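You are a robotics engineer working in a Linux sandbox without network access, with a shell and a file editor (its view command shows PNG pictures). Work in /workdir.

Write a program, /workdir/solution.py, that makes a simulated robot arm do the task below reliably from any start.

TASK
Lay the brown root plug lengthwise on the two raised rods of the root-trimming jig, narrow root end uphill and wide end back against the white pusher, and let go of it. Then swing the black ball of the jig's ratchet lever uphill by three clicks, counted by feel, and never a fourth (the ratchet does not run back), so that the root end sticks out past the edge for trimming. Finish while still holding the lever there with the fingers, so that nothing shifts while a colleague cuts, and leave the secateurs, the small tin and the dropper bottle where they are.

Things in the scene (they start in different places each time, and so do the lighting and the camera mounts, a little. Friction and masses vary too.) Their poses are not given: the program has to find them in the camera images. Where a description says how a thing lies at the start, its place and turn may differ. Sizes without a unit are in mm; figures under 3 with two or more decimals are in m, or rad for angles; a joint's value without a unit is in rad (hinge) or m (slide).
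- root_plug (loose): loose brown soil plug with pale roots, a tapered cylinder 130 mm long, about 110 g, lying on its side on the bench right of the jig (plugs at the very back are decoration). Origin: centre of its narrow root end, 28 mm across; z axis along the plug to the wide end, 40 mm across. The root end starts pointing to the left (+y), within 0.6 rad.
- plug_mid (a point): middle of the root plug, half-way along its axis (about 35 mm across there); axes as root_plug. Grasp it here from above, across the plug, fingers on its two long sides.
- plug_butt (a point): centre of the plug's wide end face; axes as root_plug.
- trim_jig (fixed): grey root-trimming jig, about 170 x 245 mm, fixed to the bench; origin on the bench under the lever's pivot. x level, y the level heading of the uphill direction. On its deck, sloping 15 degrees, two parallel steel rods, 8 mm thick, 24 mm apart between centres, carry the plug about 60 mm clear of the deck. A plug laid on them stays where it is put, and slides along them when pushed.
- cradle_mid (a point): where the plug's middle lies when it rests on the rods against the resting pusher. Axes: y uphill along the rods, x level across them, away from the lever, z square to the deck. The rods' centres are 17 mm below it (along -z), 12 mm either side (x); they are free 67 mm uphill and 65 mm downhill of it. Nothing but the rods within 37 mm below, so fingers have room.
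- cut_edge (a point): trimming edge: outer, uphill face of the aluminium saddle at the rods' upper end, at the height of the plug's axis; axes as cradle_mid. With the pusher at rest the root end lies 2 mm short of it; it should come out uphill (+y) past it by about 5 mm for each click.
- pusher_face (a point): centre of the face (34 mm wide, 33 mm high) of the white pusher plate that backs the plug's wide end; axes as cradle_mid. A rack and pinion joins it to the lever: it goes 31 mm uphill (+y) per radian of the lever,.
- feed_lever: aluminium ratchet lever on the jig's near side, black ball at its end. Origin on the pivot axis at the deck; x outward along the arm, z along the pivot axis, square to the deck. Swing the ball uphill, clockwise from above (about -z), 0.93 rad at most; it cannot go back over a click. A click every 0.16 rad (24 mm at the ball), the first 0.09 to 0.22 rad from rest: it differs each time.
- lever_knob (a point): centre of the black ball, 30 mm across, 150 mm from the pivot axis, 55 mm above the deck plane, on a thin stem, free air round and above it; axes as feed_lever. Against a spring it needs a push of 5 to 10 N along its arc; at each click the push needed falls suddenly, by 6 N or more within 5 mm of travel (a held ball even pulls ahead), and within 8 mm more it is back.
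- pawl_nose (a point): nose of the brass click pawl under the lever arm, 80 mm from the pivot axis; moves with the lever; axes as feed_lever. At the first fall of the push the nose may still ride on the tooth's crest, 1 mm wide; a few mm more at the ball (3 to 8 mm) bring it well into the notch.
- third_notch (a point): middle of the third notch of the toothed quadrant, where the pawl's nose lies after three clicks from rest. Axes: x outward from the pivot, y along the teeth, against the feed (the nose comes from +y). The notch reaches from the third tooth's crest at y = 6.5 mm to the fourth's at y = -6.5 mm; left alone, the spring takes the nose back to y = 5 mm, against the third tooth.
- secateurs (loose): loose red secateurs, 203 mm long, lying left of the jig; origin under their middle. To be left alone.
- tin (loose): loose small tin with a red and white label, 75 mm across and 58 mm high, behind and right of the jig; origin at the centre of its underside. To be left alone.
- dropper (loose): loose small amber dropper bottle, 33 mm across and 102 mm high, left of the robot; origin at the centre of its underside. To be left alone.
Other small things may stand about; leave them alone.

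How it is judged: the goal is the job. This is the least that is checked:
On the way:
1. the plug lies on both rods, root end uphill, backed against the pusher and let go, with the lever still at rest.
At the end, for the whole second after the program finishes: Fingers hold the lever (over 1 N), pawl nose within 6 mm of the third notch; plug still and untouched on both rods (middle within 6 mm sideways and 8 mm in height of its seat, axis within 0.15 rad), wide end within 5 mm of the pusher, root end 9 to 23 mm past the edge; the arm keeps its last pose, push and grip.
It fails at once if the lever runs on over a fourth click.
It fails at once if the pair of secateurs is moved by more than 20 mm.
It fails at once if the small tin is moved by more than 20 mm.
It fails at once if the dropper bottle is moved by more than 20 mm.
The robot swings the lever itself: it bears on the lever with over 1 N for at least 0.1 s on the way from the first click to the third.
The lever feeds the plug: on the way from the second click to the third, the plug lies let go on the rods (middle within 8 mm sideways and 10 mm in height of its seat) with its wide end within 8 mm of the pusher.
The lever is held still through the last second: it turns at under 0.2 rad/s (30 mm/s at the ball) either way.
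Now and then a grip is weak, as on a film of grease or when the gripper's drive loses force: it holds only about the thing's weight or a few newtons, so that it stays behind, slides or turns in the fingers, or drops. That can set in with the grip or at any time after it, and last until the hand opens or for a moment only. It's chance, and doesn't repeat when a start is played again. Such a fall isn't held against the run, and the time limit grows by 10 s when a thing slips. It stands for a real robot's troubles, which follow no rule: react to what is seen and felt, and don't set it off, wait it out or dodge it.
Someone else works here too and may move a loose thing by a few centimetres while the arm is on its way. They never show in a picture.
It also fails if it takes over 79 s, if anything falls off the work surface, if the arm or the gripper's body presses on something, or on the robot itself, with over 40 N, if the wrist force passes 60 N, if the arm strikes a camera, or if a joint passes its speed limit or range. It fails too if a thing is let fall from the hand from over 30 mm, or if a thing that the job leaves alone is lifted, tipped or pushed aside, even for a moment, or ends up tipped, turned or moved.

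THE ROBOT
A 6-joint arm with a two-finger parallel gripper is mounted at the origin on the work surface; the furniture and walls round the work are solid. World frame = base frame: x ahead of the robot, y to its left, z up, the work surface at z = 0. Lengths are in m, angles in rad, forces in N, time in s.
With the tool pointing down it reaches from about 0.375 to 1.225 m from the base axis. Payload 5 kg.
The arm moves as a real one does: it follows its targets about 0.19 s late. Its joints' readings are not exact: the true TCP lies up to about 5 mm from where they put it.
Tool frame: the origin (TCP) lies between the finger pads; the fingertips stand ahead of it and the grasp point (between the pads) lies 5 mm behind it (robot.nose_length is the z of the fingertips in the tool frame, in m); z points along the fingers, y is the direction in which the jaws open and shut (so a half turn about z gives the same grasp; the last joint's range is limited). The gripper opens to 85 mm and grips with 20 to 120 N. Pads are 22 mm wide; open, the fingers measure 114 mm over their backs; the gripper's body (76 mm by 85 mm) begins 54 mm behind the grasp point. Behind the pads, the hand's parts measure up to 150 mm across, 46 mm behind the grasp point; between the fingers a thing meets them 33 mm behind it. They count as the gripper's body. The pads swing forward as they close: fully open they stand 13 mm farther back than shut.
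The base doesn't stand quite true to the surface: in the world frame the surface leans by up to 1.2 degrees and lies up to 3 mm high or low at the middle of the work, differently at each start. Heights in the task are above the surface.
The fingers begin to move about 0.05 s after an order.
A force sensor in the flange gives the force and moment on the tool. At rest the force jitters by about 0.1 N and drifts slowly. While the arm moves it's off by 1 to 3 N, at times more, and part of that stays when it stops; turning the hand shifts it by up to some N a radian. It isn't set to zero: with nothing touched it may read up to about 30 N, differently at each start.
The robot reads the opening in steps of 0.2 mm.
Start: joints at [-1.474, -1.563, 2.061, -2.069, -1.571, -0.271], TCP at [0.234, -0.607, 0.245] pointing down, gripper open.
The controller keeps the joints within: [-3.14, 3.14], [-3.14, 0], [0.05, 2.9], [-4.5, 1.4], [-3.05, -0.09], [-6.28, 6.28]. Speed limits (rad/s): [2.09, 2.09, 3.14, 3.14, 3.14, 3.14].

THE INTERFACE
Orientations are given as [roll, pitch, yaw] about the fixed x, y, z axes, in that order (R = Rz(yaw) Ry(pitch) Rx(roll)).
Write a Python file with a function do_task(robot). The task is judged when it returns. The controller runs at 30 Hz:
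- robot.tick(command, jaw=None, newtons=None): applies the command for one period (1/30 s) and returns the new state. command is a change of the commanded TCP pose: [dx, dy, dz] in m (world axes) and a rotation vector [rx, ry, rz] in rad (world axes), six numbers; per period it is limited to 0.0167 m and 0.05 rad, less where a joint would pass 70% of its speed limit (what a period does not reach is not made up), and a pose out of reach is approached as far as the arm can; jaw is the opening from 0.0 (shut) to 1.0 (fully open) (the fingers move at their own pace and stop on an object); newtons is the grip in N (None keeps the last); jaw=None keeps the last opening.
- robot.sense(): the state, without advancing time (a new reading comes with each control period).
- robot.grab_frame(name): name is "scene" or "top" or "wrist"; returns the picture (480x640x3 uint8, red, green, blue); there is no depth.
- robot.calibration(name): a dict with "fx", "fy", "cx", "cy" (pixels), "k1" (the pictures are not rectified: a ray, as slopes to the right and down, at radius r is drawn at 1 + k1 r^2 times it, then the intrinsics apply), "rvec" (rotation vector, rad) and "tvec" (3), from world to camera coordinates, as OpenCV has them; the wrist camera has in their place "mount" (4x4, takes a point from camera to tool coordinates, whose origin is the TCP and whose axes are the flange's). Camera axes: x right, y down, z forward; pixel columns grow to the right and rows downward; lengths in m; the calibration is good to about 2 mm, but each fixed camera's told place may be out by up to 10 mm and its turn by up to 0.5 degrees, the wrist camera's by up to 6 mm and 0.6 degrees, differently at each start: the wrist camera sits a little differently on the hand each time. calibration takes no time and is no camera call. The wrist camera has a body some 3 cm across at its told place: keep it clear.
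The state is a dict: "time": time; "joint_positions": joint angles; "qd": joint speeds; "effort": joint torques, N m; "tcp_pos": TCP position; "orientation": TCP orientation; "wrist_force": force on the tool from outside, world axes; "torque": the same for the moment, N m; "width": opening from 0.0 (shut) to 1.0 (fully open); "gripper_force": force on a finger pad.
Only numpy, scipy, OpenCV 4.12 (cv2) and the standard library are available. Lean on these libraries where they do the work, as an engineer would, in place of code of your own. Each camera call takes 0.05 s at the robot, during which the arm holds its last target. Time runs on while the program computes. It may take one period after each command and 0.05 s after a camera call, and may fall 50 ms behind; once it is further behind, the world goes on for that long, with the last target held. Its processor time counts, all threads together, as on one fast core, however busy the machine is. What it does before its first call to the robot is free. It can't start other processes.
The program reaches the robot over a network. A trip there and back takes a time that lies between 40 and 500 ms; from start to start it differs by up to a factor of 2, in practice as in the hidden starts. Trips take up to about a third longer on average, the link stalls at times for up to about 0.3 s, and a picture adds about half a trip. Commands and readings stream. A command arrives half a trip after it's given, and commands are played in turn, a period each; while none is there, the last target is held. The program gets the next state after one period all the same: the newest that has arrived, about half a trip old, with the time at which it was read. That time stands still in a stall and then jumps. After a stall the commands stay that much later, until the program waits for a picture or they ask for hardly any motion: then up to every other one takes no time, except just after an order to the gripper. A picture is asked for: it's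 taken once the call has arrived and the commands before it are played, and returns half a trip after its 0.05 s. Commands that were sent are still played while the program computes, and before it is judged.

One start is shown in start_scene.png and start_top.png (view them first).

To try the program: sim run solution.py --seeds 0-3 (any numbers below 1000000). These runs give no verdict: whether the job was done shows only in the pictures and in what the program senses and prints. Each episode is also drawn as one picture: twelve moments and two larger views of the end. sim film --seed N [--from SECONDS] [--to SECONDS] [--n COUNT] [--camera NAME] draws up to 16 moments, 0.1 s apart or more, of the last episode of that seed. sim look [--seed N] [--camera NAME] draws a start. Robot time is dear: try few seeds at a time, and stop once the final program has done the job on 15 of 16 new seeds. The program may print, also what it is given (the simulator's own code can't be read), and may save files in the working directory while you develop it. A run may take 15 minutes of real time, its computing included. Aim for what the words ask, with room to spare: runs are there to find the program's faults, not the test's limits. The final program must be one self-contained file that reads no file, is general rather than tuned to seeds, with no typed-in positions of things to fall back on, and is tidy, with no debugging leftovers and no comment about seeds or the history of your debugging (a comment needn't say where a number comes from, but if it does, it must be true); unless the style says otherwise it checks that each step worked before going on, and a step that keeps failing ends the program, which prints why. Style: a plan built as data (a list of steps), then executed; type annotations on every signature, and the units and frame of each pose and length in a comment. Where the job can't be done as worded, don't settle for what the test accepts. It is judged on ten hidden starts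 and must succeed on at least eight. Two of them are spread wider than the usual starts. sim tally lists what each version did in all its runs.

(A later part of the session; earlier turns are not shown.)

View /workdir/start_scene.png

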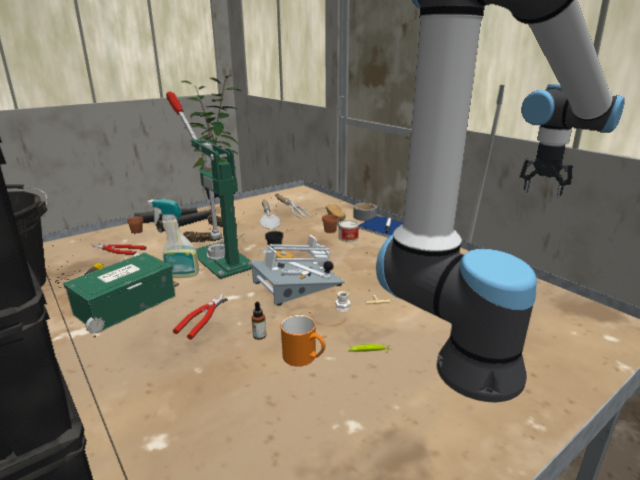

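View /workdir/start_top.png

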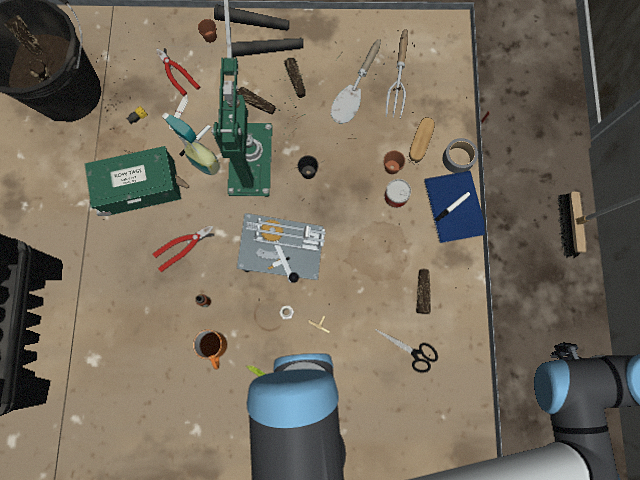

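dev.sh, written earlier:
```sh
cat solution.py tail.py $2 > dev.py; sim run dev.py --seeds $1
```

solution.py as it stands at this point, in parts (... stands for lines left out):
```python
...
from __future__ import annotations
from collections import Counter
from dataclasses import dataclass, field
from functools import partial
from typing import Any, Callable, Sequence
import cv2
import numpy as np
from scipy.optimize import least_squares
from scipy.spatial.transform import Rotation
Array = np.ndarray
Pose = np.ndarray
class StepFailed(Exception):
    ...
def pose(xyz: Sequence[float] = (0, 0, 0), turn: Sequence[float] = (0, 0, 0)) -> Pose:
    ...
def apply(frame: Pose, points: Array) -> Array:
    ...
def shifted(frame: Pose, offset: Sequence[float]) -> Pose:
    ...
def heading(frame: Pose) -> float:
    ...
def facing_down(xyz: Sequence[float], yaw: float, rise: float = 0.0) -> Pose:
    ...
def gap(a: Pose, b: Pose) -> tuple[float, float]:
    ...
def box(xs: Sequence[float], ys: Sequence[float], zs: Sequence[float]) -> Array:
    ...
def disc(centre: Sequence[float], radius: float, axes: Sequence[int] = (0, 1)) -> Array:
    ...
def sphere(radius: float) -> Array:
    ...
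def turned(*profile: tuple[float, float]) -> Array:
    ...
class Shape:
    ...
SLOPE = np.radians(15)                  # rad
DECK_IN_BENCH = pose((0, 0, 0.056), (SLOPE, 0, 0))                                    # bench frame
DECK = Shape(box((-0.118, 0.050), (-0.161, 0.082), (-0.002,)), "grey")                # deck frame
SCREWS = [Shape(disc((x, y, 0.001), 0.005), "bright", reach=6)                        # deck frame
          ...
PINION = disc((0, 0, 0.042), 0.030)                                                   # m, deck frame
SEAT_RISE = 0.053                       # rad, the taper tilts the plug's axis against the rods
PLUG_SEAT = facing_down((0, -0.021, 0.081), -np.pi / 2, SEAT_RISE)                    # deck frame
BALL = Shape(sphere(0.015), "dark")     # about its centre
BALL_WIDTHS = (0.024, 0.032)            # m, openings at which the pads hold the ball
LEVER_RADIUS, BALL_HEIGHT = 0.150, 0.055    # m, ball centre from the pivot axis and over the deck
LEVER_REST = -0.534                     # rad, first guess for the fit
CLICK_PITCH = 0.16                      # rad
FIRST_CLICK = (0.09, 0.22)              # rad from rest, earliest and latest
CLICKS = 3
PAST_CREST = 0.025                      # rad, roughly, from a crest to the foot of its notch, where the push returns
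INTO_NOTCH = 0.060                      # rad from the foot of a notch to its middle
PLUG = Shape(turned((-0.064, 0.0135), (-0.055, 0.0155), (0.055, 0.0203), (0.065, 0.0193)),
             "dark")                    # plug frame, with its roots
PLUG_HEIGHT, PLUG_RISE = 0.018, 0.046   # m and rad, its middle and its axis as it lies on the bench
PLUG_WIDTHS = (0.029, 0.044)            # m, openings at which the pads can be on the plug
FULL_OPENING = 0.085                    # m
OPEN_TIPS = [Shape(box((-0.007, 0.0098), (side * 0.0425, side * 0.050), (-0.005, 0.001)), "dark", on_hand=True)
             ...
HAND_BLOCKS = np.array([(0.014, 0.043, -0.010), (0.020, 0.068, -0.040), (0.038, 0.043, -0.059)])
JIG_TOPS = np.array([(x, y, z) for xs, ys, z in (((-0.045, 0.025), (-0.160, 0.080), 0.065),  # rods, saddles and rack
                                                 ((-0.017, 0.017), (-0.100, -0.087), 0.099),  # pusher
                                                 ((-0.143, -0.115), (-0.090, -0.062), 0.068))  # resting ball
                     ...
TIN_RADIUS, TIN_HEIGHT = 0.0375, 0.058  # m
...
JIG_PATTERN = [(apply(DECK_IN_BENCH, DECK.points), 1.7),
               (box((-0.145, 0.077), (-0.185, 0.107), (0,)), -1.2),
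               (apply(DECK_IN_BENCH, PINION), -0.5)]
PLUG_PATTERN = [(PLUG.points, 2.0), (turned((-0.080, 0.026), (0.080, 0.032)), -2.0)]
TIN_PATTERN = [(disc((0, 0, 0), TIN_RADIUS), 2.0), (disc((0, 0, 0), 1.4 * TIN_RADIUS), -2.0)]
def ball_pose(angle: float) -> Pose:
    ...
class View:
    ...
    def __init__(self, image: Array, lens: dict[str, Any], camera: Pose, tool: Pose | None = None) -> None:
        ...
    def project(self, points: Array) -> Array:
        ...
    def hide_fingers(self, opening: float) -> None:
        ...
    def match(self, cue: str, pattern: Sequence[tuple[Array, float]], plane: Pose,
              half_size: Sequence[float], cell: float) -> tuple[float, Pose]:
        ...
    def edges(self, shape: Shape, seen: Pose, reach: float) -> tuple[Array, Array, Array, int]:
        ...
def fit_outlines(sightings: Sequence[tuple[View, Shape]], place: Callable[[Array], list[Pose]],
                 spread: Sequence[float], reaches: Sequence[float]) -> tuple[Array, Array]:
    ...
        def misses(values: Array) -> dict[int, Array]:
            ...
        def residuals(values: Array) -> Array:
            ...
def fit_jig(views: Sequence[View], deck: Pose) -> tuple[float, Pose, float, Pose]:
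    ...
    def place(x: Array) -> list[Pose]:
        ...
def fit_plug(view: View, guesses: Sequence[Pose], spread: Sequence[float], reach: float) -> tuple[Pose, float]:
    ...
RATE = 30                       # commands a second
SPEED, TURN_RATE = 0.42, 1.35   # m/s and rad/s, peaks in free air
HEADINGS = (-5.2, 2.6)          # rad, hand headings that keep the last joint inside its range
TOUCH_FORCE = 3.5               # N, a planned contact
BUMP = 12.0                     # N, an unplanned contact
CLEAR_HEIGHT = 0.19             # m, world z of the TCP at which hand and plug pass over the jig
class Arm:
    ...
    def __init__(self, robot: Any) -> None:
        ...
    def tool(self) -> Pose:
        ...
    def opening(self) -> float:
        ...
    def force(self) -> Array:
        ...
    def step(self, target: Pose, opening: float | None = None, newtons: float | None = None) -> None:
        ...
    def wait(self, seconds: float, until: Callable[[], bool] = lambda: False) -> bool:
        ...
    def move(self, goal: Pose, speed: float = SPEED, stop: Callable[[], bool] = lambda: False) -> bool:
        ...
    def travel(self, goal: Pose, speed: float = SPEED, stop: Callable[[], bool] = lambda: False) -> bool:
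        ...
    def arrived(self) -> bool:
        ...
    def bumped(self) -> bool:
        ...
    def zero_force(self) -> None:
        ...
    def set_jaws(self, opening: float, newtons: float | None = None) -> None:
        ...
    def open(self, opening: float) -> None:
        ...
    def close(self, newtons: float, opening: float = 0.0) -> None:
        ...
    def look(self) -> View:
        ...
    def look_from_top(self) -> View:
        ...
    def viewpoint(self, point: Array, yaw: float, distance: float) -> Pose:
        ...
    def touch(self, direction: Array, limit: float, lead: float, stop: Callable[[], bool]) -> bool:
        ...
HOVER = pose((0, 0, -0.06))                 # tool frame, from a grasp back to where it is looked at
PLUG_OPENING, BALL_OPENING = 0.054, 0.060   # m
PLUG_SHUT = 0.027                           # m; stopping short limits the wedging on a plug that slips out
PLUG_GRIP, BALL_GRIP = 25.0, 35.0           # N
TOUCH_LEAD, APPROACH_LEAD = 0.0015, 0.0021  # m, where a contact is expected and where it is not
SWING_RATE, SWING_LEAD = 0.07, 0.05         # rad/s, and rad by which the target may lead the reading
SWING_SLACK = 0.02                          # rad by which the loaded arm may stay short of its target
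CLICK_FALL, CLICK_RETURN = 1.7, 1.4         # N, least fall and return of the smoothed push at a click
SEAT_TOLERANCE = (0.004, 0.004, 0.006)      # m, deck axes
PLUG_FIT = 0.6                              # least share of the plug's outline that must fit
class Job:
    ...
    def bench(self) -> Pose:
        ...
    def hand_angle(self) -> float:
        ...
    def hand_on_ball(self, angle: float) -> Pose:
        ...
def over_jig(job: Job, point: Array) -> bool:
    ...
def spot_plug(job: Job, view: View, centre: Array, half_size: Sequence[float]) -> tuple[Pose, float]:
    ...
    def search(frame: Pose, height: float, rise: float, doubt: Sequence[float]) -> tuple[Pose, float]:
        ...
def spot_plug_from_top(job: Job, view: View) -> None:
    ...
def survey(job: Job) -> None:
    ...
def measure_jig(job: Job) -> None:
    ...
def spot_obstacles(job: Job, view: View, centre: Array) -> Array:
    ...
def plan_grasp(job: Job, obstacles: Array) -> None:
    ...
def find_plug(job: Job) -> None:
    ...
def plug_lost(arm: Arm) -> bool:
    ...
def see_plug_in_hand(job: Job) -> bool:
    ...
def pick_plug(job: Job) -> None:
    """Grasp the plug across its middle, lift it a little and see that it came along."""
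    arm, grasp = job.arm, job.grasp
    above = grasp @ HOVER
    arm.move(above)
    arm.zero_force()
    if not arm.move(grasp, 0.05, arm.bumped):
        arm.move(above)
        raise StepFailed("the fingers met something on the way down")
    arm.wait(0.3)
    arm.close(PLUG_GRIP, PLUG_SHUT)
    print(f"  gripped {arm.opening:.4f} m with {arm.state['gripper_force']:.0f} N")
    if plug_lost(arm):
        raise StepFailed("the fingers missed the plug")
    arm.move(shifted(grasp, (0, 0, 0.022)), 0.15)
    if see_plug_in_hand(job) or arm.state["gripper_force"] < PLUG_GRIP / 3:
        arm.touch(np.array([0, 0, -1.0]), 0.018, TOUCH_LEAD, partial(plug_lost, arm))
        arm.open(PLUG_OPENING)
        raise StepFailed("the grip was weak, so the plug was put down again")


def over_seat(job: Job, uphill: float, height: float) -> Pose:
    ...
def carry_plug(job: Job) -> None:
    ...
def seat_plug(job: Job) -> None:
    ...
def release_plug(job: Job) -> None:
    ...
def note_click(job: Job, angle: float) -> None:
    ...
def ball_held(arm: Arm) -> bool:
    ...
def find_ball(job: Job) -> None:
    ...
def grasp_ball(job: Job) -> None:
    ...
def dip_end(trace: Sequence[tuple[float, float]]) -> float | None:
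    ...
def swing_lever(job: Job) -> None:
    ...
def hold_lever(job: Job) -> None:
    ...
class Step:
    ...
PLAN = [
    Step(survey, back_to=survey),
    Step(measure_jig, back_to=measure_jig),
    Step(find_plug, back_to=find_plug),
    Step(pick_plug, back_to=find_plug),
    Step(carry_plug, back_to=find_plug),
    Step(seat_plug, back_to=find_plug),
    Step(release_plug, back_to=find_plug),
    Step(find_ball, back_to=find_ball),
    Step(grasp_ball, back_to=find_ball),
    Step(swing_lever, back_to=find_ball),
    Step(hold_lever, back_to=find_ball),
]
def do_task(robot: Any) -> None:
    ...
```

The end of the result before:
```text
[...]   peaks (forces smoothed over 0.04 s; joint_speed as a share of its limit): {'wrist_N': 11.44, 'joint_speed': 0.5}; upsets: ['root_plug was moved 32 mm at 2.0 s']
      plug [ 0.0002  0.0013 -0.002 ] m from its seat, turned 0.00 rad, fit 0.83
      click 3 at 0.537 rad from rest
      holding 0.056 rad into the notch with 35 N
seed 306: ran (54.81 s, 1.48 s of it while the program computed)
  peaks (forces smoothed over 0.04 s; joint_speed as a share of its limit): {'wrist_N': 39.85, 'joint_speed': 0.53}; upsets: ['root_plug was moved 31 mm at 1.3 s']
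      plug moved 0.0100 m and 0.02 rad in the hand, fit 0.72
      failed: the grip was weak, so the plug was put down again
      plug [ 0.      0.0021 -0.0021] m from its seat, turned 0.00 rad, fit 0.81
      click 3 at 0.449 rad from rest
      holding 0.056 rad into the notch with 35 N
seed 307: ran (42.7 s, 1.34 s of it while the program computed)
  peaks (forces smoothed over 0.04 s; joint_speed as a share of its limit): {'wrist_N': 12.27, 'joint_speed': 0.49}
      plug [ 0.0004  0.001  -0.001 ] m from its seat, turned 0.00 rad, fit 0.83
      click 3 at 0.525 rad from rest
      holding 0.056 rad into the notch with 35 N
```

```bash
cd /workdir; sed -n '/^seed 306: ran/,/find_ball/p' v3.txt | head -24; cat > x4.py <<'E'
_s=see_plug_in_hand;_n=[]
def see_plug_in_hand(job):
    r=_s(job);_n.append(1);return r or len(_n)==1
del PLAN[4:]
E
sh dev.sh 306 x4.py | head -24; sim film --seed 200 --from 12.2 --to 13.3 --n 12 --camera wrist
```

```text
seed 306: ran (54.81 s, 1.48 s of it while the program computed)
  peaks (forces smoothed over 0.04 s; joint_speed as a share of its limit): {'wrist_N': 39.85, 'joint_speed': 0.53}; upsets: ['root_plug was moved 31 mm at 1.3 s']
  printed:
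      0.0 s  survey
      jig at [0.615 0.07 ], heading 0.10, match 0.58
      plug at [ 0.531  -0.2893  0.018 ], heading 0.71, fit 0.98
      0.0 s  measure_jig
      pivot at [0.606  0.0632 0.0607], camera off by [-0.0016 -0.0036 -0.0008] m, fit 0.87
      5.6 s  find_plug
      plug at [ 0.5019 -0.3058  0.0153], heading 0.70, fit 0.94
      plug at [ 0.5023 -0.3061  0.0157], heading 0.70, fit 0.88
     10.6 s  pick_plug
      gripped 0.0358 m with 24 N
      plug moved 0.0100 m and 0.02 rad in the hand, fit 0.72
      failed: the grip was weak, so the plug was put down again
     17.7 s  find_plug
      plug at [ 0.5062 -0.3024  0.0158], heading 0.70, fit 0.95
      plug at [ 0.5066 -0.3026  0.0157], heading 0.70, fit 0.88
     20.7 s  pick_plug
      gripped 0.0358 m with 24 N
      plug moved 0.0002 m and 0.00 rad in the hand, fit 0.76
     24.6 s  carry_plug
      plug moved 0.0005 m and 0.00 rad in the hand, fit 0.73
     30.2 s  seat_plug
seed 306: ran (27.42 s, 1.39 s of it while the program computed)
  peaks (forces smoothed over 0.04 s; joint_speed as a share of its limit): {'wrist_N': 11.43, 'joint_speed': 0.53}; upsets: ['root_plug was moved 31 mm at 1.3 s']
  printed:
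      0.0 s  survey
      jig at [0.615 0.07 ], heading 0.10, match 0.58
      plug at [ 0.531  -0.2893  0.018 ], heading 0.71, fit 0.98
      0.0 s  measure_jig
      pivot at [0.606  0.0632 0.0607], camera off by [-0.0016 -0.0036 -0.0008] m, fit 0.87
      5.6 s  find_plug
      plug at [ 0.5019 -0.3062  0.0153], heading 0.71, fit 0.95
      plug at [ 0.5023 -0.3061  0.0157], heading 0.70, fit 0.88
     10.3 s  pick_plug
      gripped 0.0358 m with 24 N
      plug moved 0.0002 m and 0.00 rad in the hand, fit 0.76
      failed: the grip was weak, so the plug was put down again
     19.1 s  find_plug
      plug at [ 0.502  -0.3058  0.0156], heading 0.70, fit 0.95
      plug at [ 0.5024 -0.306   0.0157], heading 0.70, fit 0.88
     22.1 s  pick_plug
      gripped 0.0358 m with 24 N
      plug moved 0.0001 m and 0.00 rad in the hand, fit 0.75
     26.0 s  done: the lever is held in its third notch
    log 035637
seed 306 drawn, picture: /workdir/pics/film_50_306.png
picture: /workdir/pics/part_11_200.png
```

```bash
cd /workdir; cat > x4.py <<'E'
_s=see_plug_in_hand;_n=[]
def see_plug_in_hand(job):
    r=_s(job);_n.append(1);job.arm.move(shifted(job.arm.target,(0,0,-.012)),.05);return True
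PLAN[3]=Step(pick_plug,find_plug,1);del PLAN[4:]
E
sh dev.sh 306 x4.py | head -3
f(){ sim run solution.py --seeds $1 | tee -a v3.txt | grep -E "^seed.*(ran|stopped)|peaks|failed|Giving|click 3|from its seat|False|holding|moved 0.0(0[4-9]|[1-9])"; }; f 308-311
```

```text
seed 306: ran (19.34 s, 1.18 s of it while the program computed)
  peaks (forces smoothed over 0.04 s; joint_speed as a share of its limit): {'wrist_N': 40.6, 'joint_speed': 0.53}; upsets: ['root_plug was moved 31 mm at 1.3 s']
  printed:
seed 308: ran (46.1 s, 1.13 s of it while the program computed)
  peaks (forces smoothed over 0.04 s; joint_speed as a share of its limit): {'wrist_N': 11.57, 'joint_speed': 0.51}; upsets: ['root_plug was moved 21 mm at 1.5 s']
      plug [ 0.0005  0.0008 -0.0014] m from its seat, turned 0.01 rad, fit 0.83
      click 3 at 0.519 rad from rest
      holding 0.056 rad into the notch with 35 N
seed 309: ran (44.63 s, 1.15 s of it while the program computed)
  peaks (forces smoothed over 0.04 s; joint_speed as a share of its limit): {'wrist_N': 14.89, 'joint_speed': 0.5}
      plug [ 0.0002  0.0007 -0.0015] m from its seat, turned 0.00 rad, fit 0.85
      click 3 at 0.520 rad from rest
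      holding 0.056 rad into the notch with 35 N
seed 310: ran (44.98 s, 1.18 s of it while the program computed)
  peaks (forces smoothed over 0.04 s; joint_speed as a share of its limit): {'wrist_N': 11.56, 'joint_speed': 0.49}
      plug [ 0.0001  0.0013 -0.0013] m from its seat, turned 0.00 rad, fit 0.83
      click 3 at 0.520 rad from rest
      holding 0.056 rad into the notch with 35 N
seed 311: ran (43.22 s, 1.26 s of it while the program computed)
  peaks (forces smoothed over 0.04 s; joint_speed as a share of its limit): {'wrist_N': 14.94, 'joint_speed': 0.49}
      plug [-0.0001  0.0017 -0.0023] m from its seat, turned 0.00 rad, fit 0.83
      click 3 at 0.534 rad from rest
      holding 0.056 rad into the notch with 35 N
```

```bash
cd /workdir; python3 - <<'E'
exec(open('ed.py').read())
rep("""    arm.move(shifted(grasp, (0, 0, 0.022)), 0.15)
""","""    floor = apply(job.plug, PLUG.points)[:, 2].min()    # m, world z of the plug's underside
    arm.move(shifted(grasp, (0, 0, 0.022)), 0.15)
""")
rep("""        arm.touch(np.array([0, 0, -1.0]), 0.018, TOUCH_LEAD, partial(plug_lost, arm))
""","""        height = apply(arm.target @ job.held, PLUG.points)[:, 2].min() - floor
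        arm.touch(np.array([0, 0, -1.0]), height - 0.004, TOUCH_LEAD, partial(plug_lost, arm))
""")
save()
E
sh dev.sh 306 x4.py | head -2
f(){ sim run solution.py --seeds $1 | tee -a v4.txt | grep -E "^seed.*(ran|stopped)|peaks|failed|Giving|click 3|from its seat|False|holding|moved 0.0(0[4-9]|[1-9])"; }; f 400-403; f 404-407
```

```text
seed 306: ran (18.42 s, 1.13 s of it while the program computed)
  peaks (forces smoothed over 0.04 s; joint_speed as a share of its limit): {'wrist_N': 11.43, 'joint_speed': 0.53}; upsets: ['root_plug was moved 31 mm at 1.3 s']
seed 400: ran (44.23 s, 1.23 s of it while the program computed)
  peaks (forces smoothed over 0.04 s; joint_speed as a share of its limit): {'wrist_N': 12.17, 'joint_speed': 0.55}
      plug [-0.0001  0.0017 -0.0014] m from its seat, turned 0.00 rad, fit 0.82
      click 3 at 0.511 rad from rest
      holding 0.057 rad into the notch with 35 N
seed 401: ran (56.3 s, 1.57 s of it while the program computed)
  peaks (forces smoothed over 0.04 s; joint_speed as a share of its limit): {'wrist_N': 11.7, 'joint_speed': 0.54}; upsets: ['root_plug was moved 19 mm at 9.1 s']
      plug moved 0.0069 m and 0.00 rad in the hand, fit 0.81
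      failed: the grip was weak, so the plug was put down again
      plug [ 0.0002  0.0009 -0.0012] m from its seat, turned 0.01 rad, fit 0.85
      click 3 at 0.450 rad from rest
      holding 0.056 rad into the notch with 35 N
seed 402: ran (43.08 s, 1.13 s of it while the program computed)
  peaks (forces smoothed over 0.04 s; joint_speed as a share of its limit): {'wrist_N': 12.2, 'joint_speed': 0.56}; upsets: ['root_plug was moved 20 mm at 1.6 s']
      plug [ 0.0004  0.0025 -0.0013] m from its seat, turned 0.01 rad, fit 0.82
      click 3 at 0.454 rad from rest
      holding 0.057 rad into the notch with 35 N
seed 403: ran (45.81 s, 1.16 s of it while the program computed)
  peaks (forces smoothed over 0.04 s; joint_speed as a share of its limit): {'wrist_N': 12.15, 'joint_speed': 0.52}; upsets: ['root_plug was moved 28 mm at 1.9 s']
      plug [ 0.0004  0.0013 -0.002 ] m from its seat, turned 0.01 rad, fit 0.83
      click 3 at 0.486 rad from rest
      holding 0.056 rad into the notch with 35 N
seed 404: ran (46.51 s, 1.13 s of it while the program computed)
  peaks (forces smoothed over 0.04 s; joint_speed as a share of its limit): {'wrist_N': 14.71, 'joint_speed': 0.5}; upsets: ['root_plug was moved 27 mm at 8.7 s']
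      plug [-0.0002  0.0013 -0.0018] m from its seat, turned 0.00 rad, fit 0.85
      click 3 at 0.506 rad from rest
      holding 0.056 rad into the notch with 35 N
seed 405: ran (44.98 s, 1.17 s of it while the program computed)
  peaks (forces smoothed over 0.04 s; joint_speed as a share of its limit): {'wrist_N': 15.09, 'joint_speed': 0.54}
      plug [-0.      0.0018 -0.0017] m from its seat, turned 0.00 rad, fit 0.83
      click 3 at 0.486 rad from rest
      holding 0.056 rad into the notch with 35 N
seed 406: ran (40.71 s, 1.12 s of it while the program computed)
  peaks (forces smoothed over 0.04 s; joint_speed as a share of its limit): {'wrist_N': 11.69, 'joint_speed': 0.5}
      plug [ 0.0003  0.0014 -0.002 ] m from its seat, turned 0.00 rad, fit 0.84
      click 3 at 0.449 rad from rest
      holding 0.056 rad into the notch with 35 N
seed 407: ran (45.7 s, 1.18 s of it while the program computed)
  peaks (forces smoothed over 0.04 s; joint_speed as a share of its limit): {'wrist_N': 15.3, 'joint_speed': 0.5}
      plug [ 0.0005  0.0013 -0.0015] m from its seat, turned 0.01 rad, fit 0.83
      click 3 at 0.540 rad from rest
      holding 0.057 rad into the notch with 35 N
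```

```bash
cd /workdir; f(){ sim run solution.py --seeds $1 | tee -a v4.txt | grep -E "^seed.*(ran|stopped)|peaks|failed|Giving|click 3|from its seat|False|holding|moved 0.0(0[4-9]|[1-9])"; }; f 408-411; f 412-415; python3 -c "
import cv2,numpy as np,glob
r=[]
for s in range(400,416):
    a=cv2.imread(glob.glob('pics/film_*_%d.png'%s)[0])[675:]
    r.append(np.hstack([cv2.resize(a[:,150:500],(210,270)),cv2.resize(a[130:310,780:980],(300,270),interpolation=cv2.INTER_CUBIC)]))
cv2.imwrite('pics/z.png',np.vstack([np.hstack(r[k:k+4]) for k in range(0,16,4)]))"; sim tally | tail -8; grep -c done: v4.txt; grep -c "was moved" v4.txt; grep -c "click" v4.txt;  grep -nE "seed|open\(|debug" solution.py
```

View /workdir/pics/z.png

```text
seed 408: ran (43.48 s, 1.13 s of it while the program computed)
  peaks (forces smoothed over 0.04 s; joint_speed as a share of its limit): {'wrist_N': 12.17, 'joint_speed': 0.5}; upsets: ['root_plug was moved 26 mm at 1.7 s']
      plug [ 0.0001  0.0019 -0.0013] m from its seat, turned 0.01 rad, fit 0.82
      click 3 at 0.498 rad from rest
      holding 0.057 rad into the notch with 35 N
seed 409: ran (43.53 s, 1.16 s of it while the program computed)
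  peaks (forces smoothed over 0.04 s; joint_speed as a share of its limit): {'wrist_N': 12.16, 'joint_speed': 0.5}
      plug [-0.      0.0022 -0.0013] m from its seat, turned 0.01 rad, fit 0.82
      click 3 at 0.522 rad from rest
      holding 0.056 rad into the notch with 35 N
seed 410: ran (46.21 s, 1.21 s of it while the program computed)
  peaks (forces smoothed over 0.04 s; joint_speed as a share of its limit): {'wrist_N': 11.81, 'joint_speed': 0.5}
      plug [ 0.0001  0.0026 -0.0027] m from its seat, turned 0.01 rad, fit 0.80
      click 3 at 0.504 rad from rest
      holding 0.057 rad into the notch with 35 N
seed 411: ran (47.88 s, 1.25 s of it while the program computed)
  peaks (forces smoothed over 0.04 s; joint_speed as a share of its limit): {'wrist_N': 12.16, 'joint_speed': 0.5}; upsets: ['root_plug was moved 29 mm at 9.8 s']
      plug [-0.0001  0.0019 -0.0011] m from its seat, turned 0.00 rad, fit 0.82
      click 3 at 0.459 rad from rest
      holding 0.056 rad into the notch with 35 N
seed 412: ran (43.97 s, 1.09 s of it while the program computed)
  peaks (forces smoothed over 0.04 s; joint_speed as a share of its limit): {'wrist_N': 13.3, 'joint_speed': 0.49}
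      plug [ 0.0002  0.0006 -0.0016] m from its seat, turned 0.00 rad, fit 0.85
      click 3 at 0.484 rad from rest
      holding 0.057 rad into the notch with 35 N
seed 413: ran (45.44 s, 1.15 s of it while the program computed)
  peaks (forces smoothed over 0.04 s; joint_speed as a share of its limit): {'wrist_N': 14.55, 'joint_speed': 0.5}; upsets: ['root_plug was moved 29 mm at 8.5 s']
      plug [ 0.0001  0.0012 -0.0018] m from its seat, turned 0.01 rad, fit 0.83
      click 3 at 0.446 rad from rest
      holding 0.057 rad into the notch with 35 N
seed 414: ran (44.79 s, 1.23 s of it while the program computed)
  peaks (forces smoothed over 0.04 s; joint_speed as a share of its limit): {'wrist_N': 12.53, 'joint_speed': 0.49}
      plug [ 0.0001  0.0016 -0.0018] m from its seat, turned 0.00 rad, fit 0.81
      click 3 at 0.499 rad from rest
      holding 0.056 rad into the notch with 35 N
seed 415: ran (41.82 s, 1.22 s of it while the program computed)
  peaks (forces smoothed over 0.04 s; joint_speed as a share of its limit): {'wrist_N': 13.04, 'joint_speed': 0.49}
      plug [-0.0001  0.0014 -0.0017] m from its seat, turned 0.00 rad, fit 0.84
      click 3 at 0.462 rad from rest
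      holding 0.056 rad into the notch with 35 N
version 14, dev.py: 1 runs, on seeds 10; peak wrist force 12 N, highest fall 0 mm, largest shift of a thing to be left alone 0 mm
version 15, dev.py: 1 runs, on seeds 115; peak wrist force 13 N, highest fall 0 mm, largest shift of a thing to be left alone 0 mm
version 16, solution.py: 8 runs, on seeds 200-207; peak wrist force 41 N, highest fall 0 mm, largest shift of a thing to be left alone 0 mm
version 17, solution.py: 12 runs, on seeds 300-311; peak wrist force 40 N, highest fall 0 mm, largest shift of a thing to be left alone 0 mm
version 18, dev.py: 1 runs, on seeds 306; peak wrist force 11 N, highest fall 0 mm, largest shift of a thing to be left alone 0 mm
version 19, dev.py: 1 runs, on seeds 306; peak wrist force 41 N, highest fall 0 mm, largest shift of a thing to be left alone 0 mm
version 20, dev.py: 1 runs, on seeds 306; peak wrist force 11 N, highest fall 1 mm, largest shift of a thing to be left alone 0 mm
version 21, solution.py as it stands: 16 runs, on seeds 400-415; peak wrist force 15 N, highest fall 1 mm, largest shift of a thing to be left alone 0 mm
16
7
48
412:    def open(self, opening: float) -> None:
608:    arm.open(PLUG_OPENING)
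679:        arm.open(PLUG_OPENING)
720:    arm.open(PLUG_OPENING)
750:    arm.open(FULL_OPENING)
```

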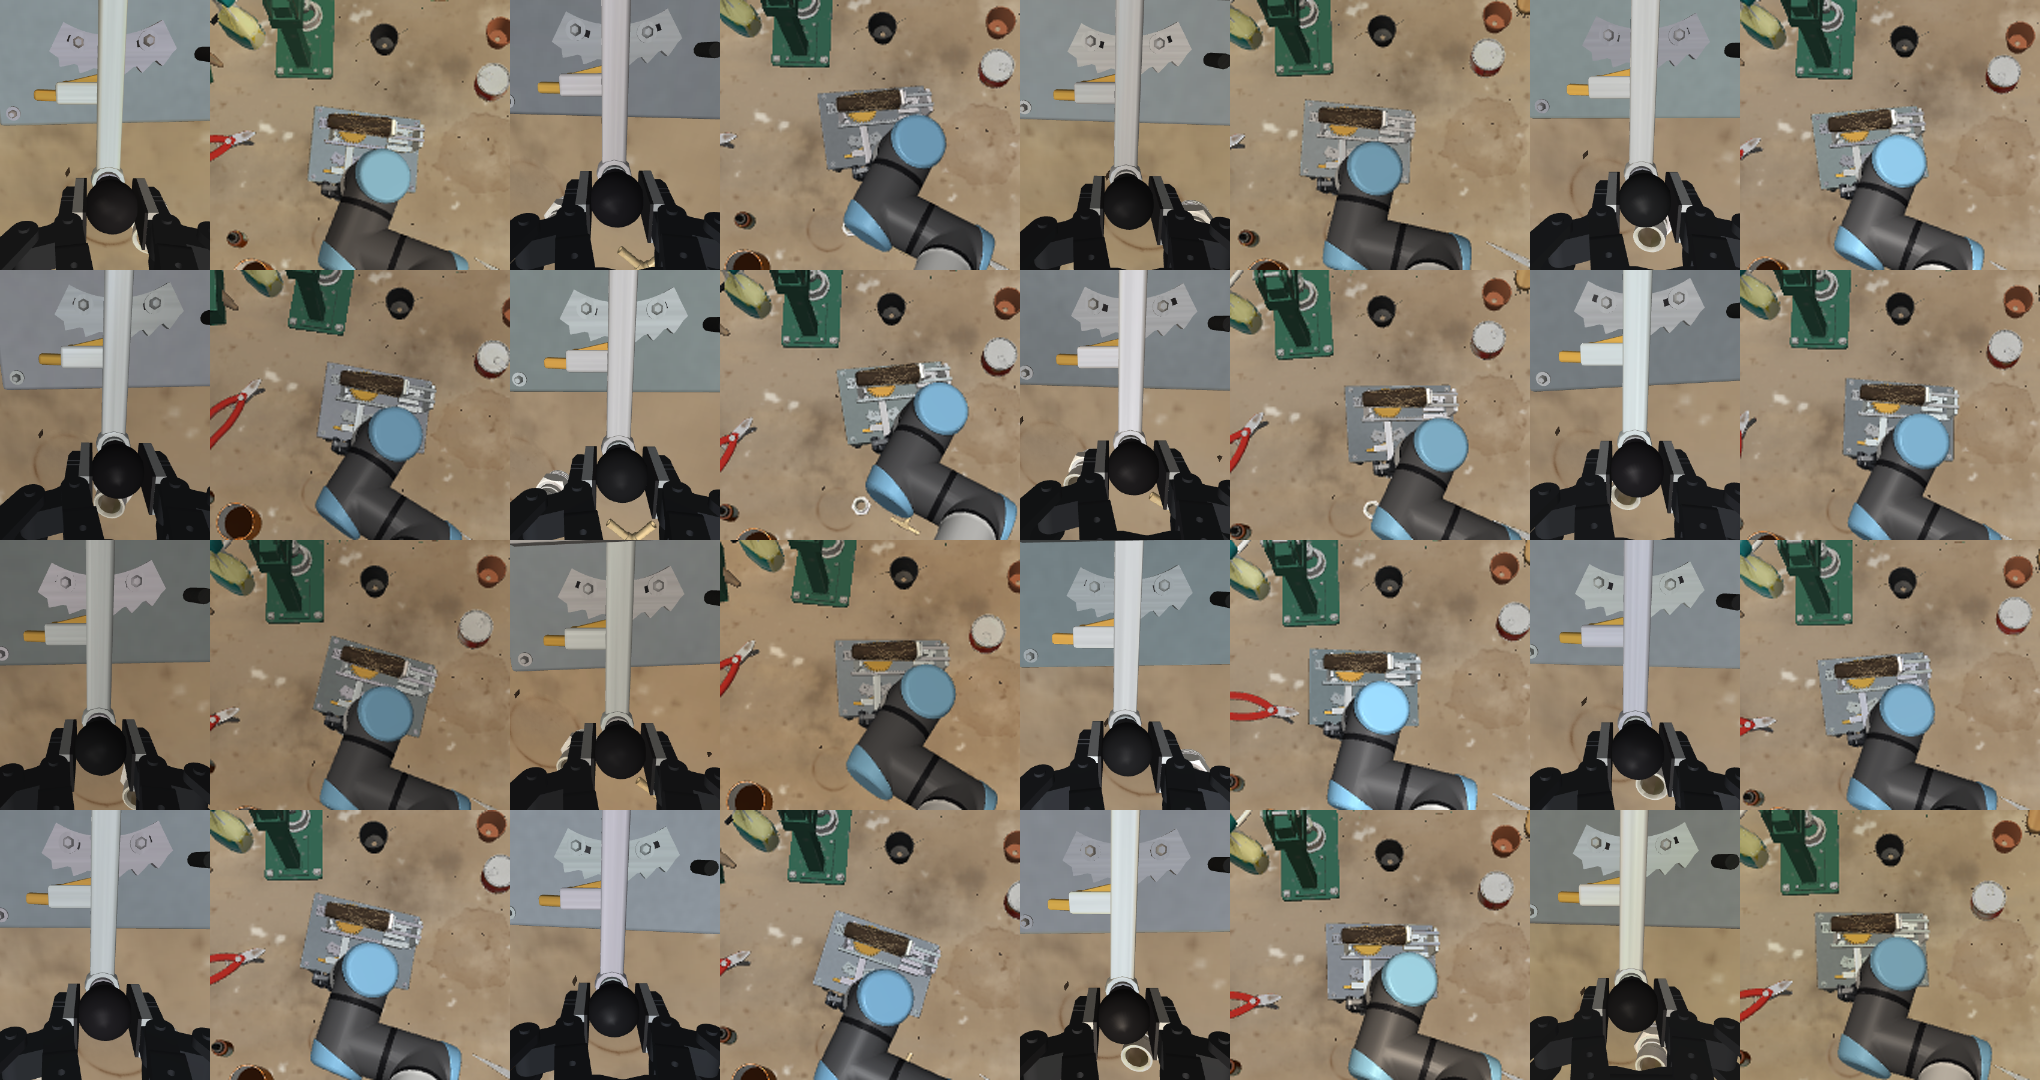

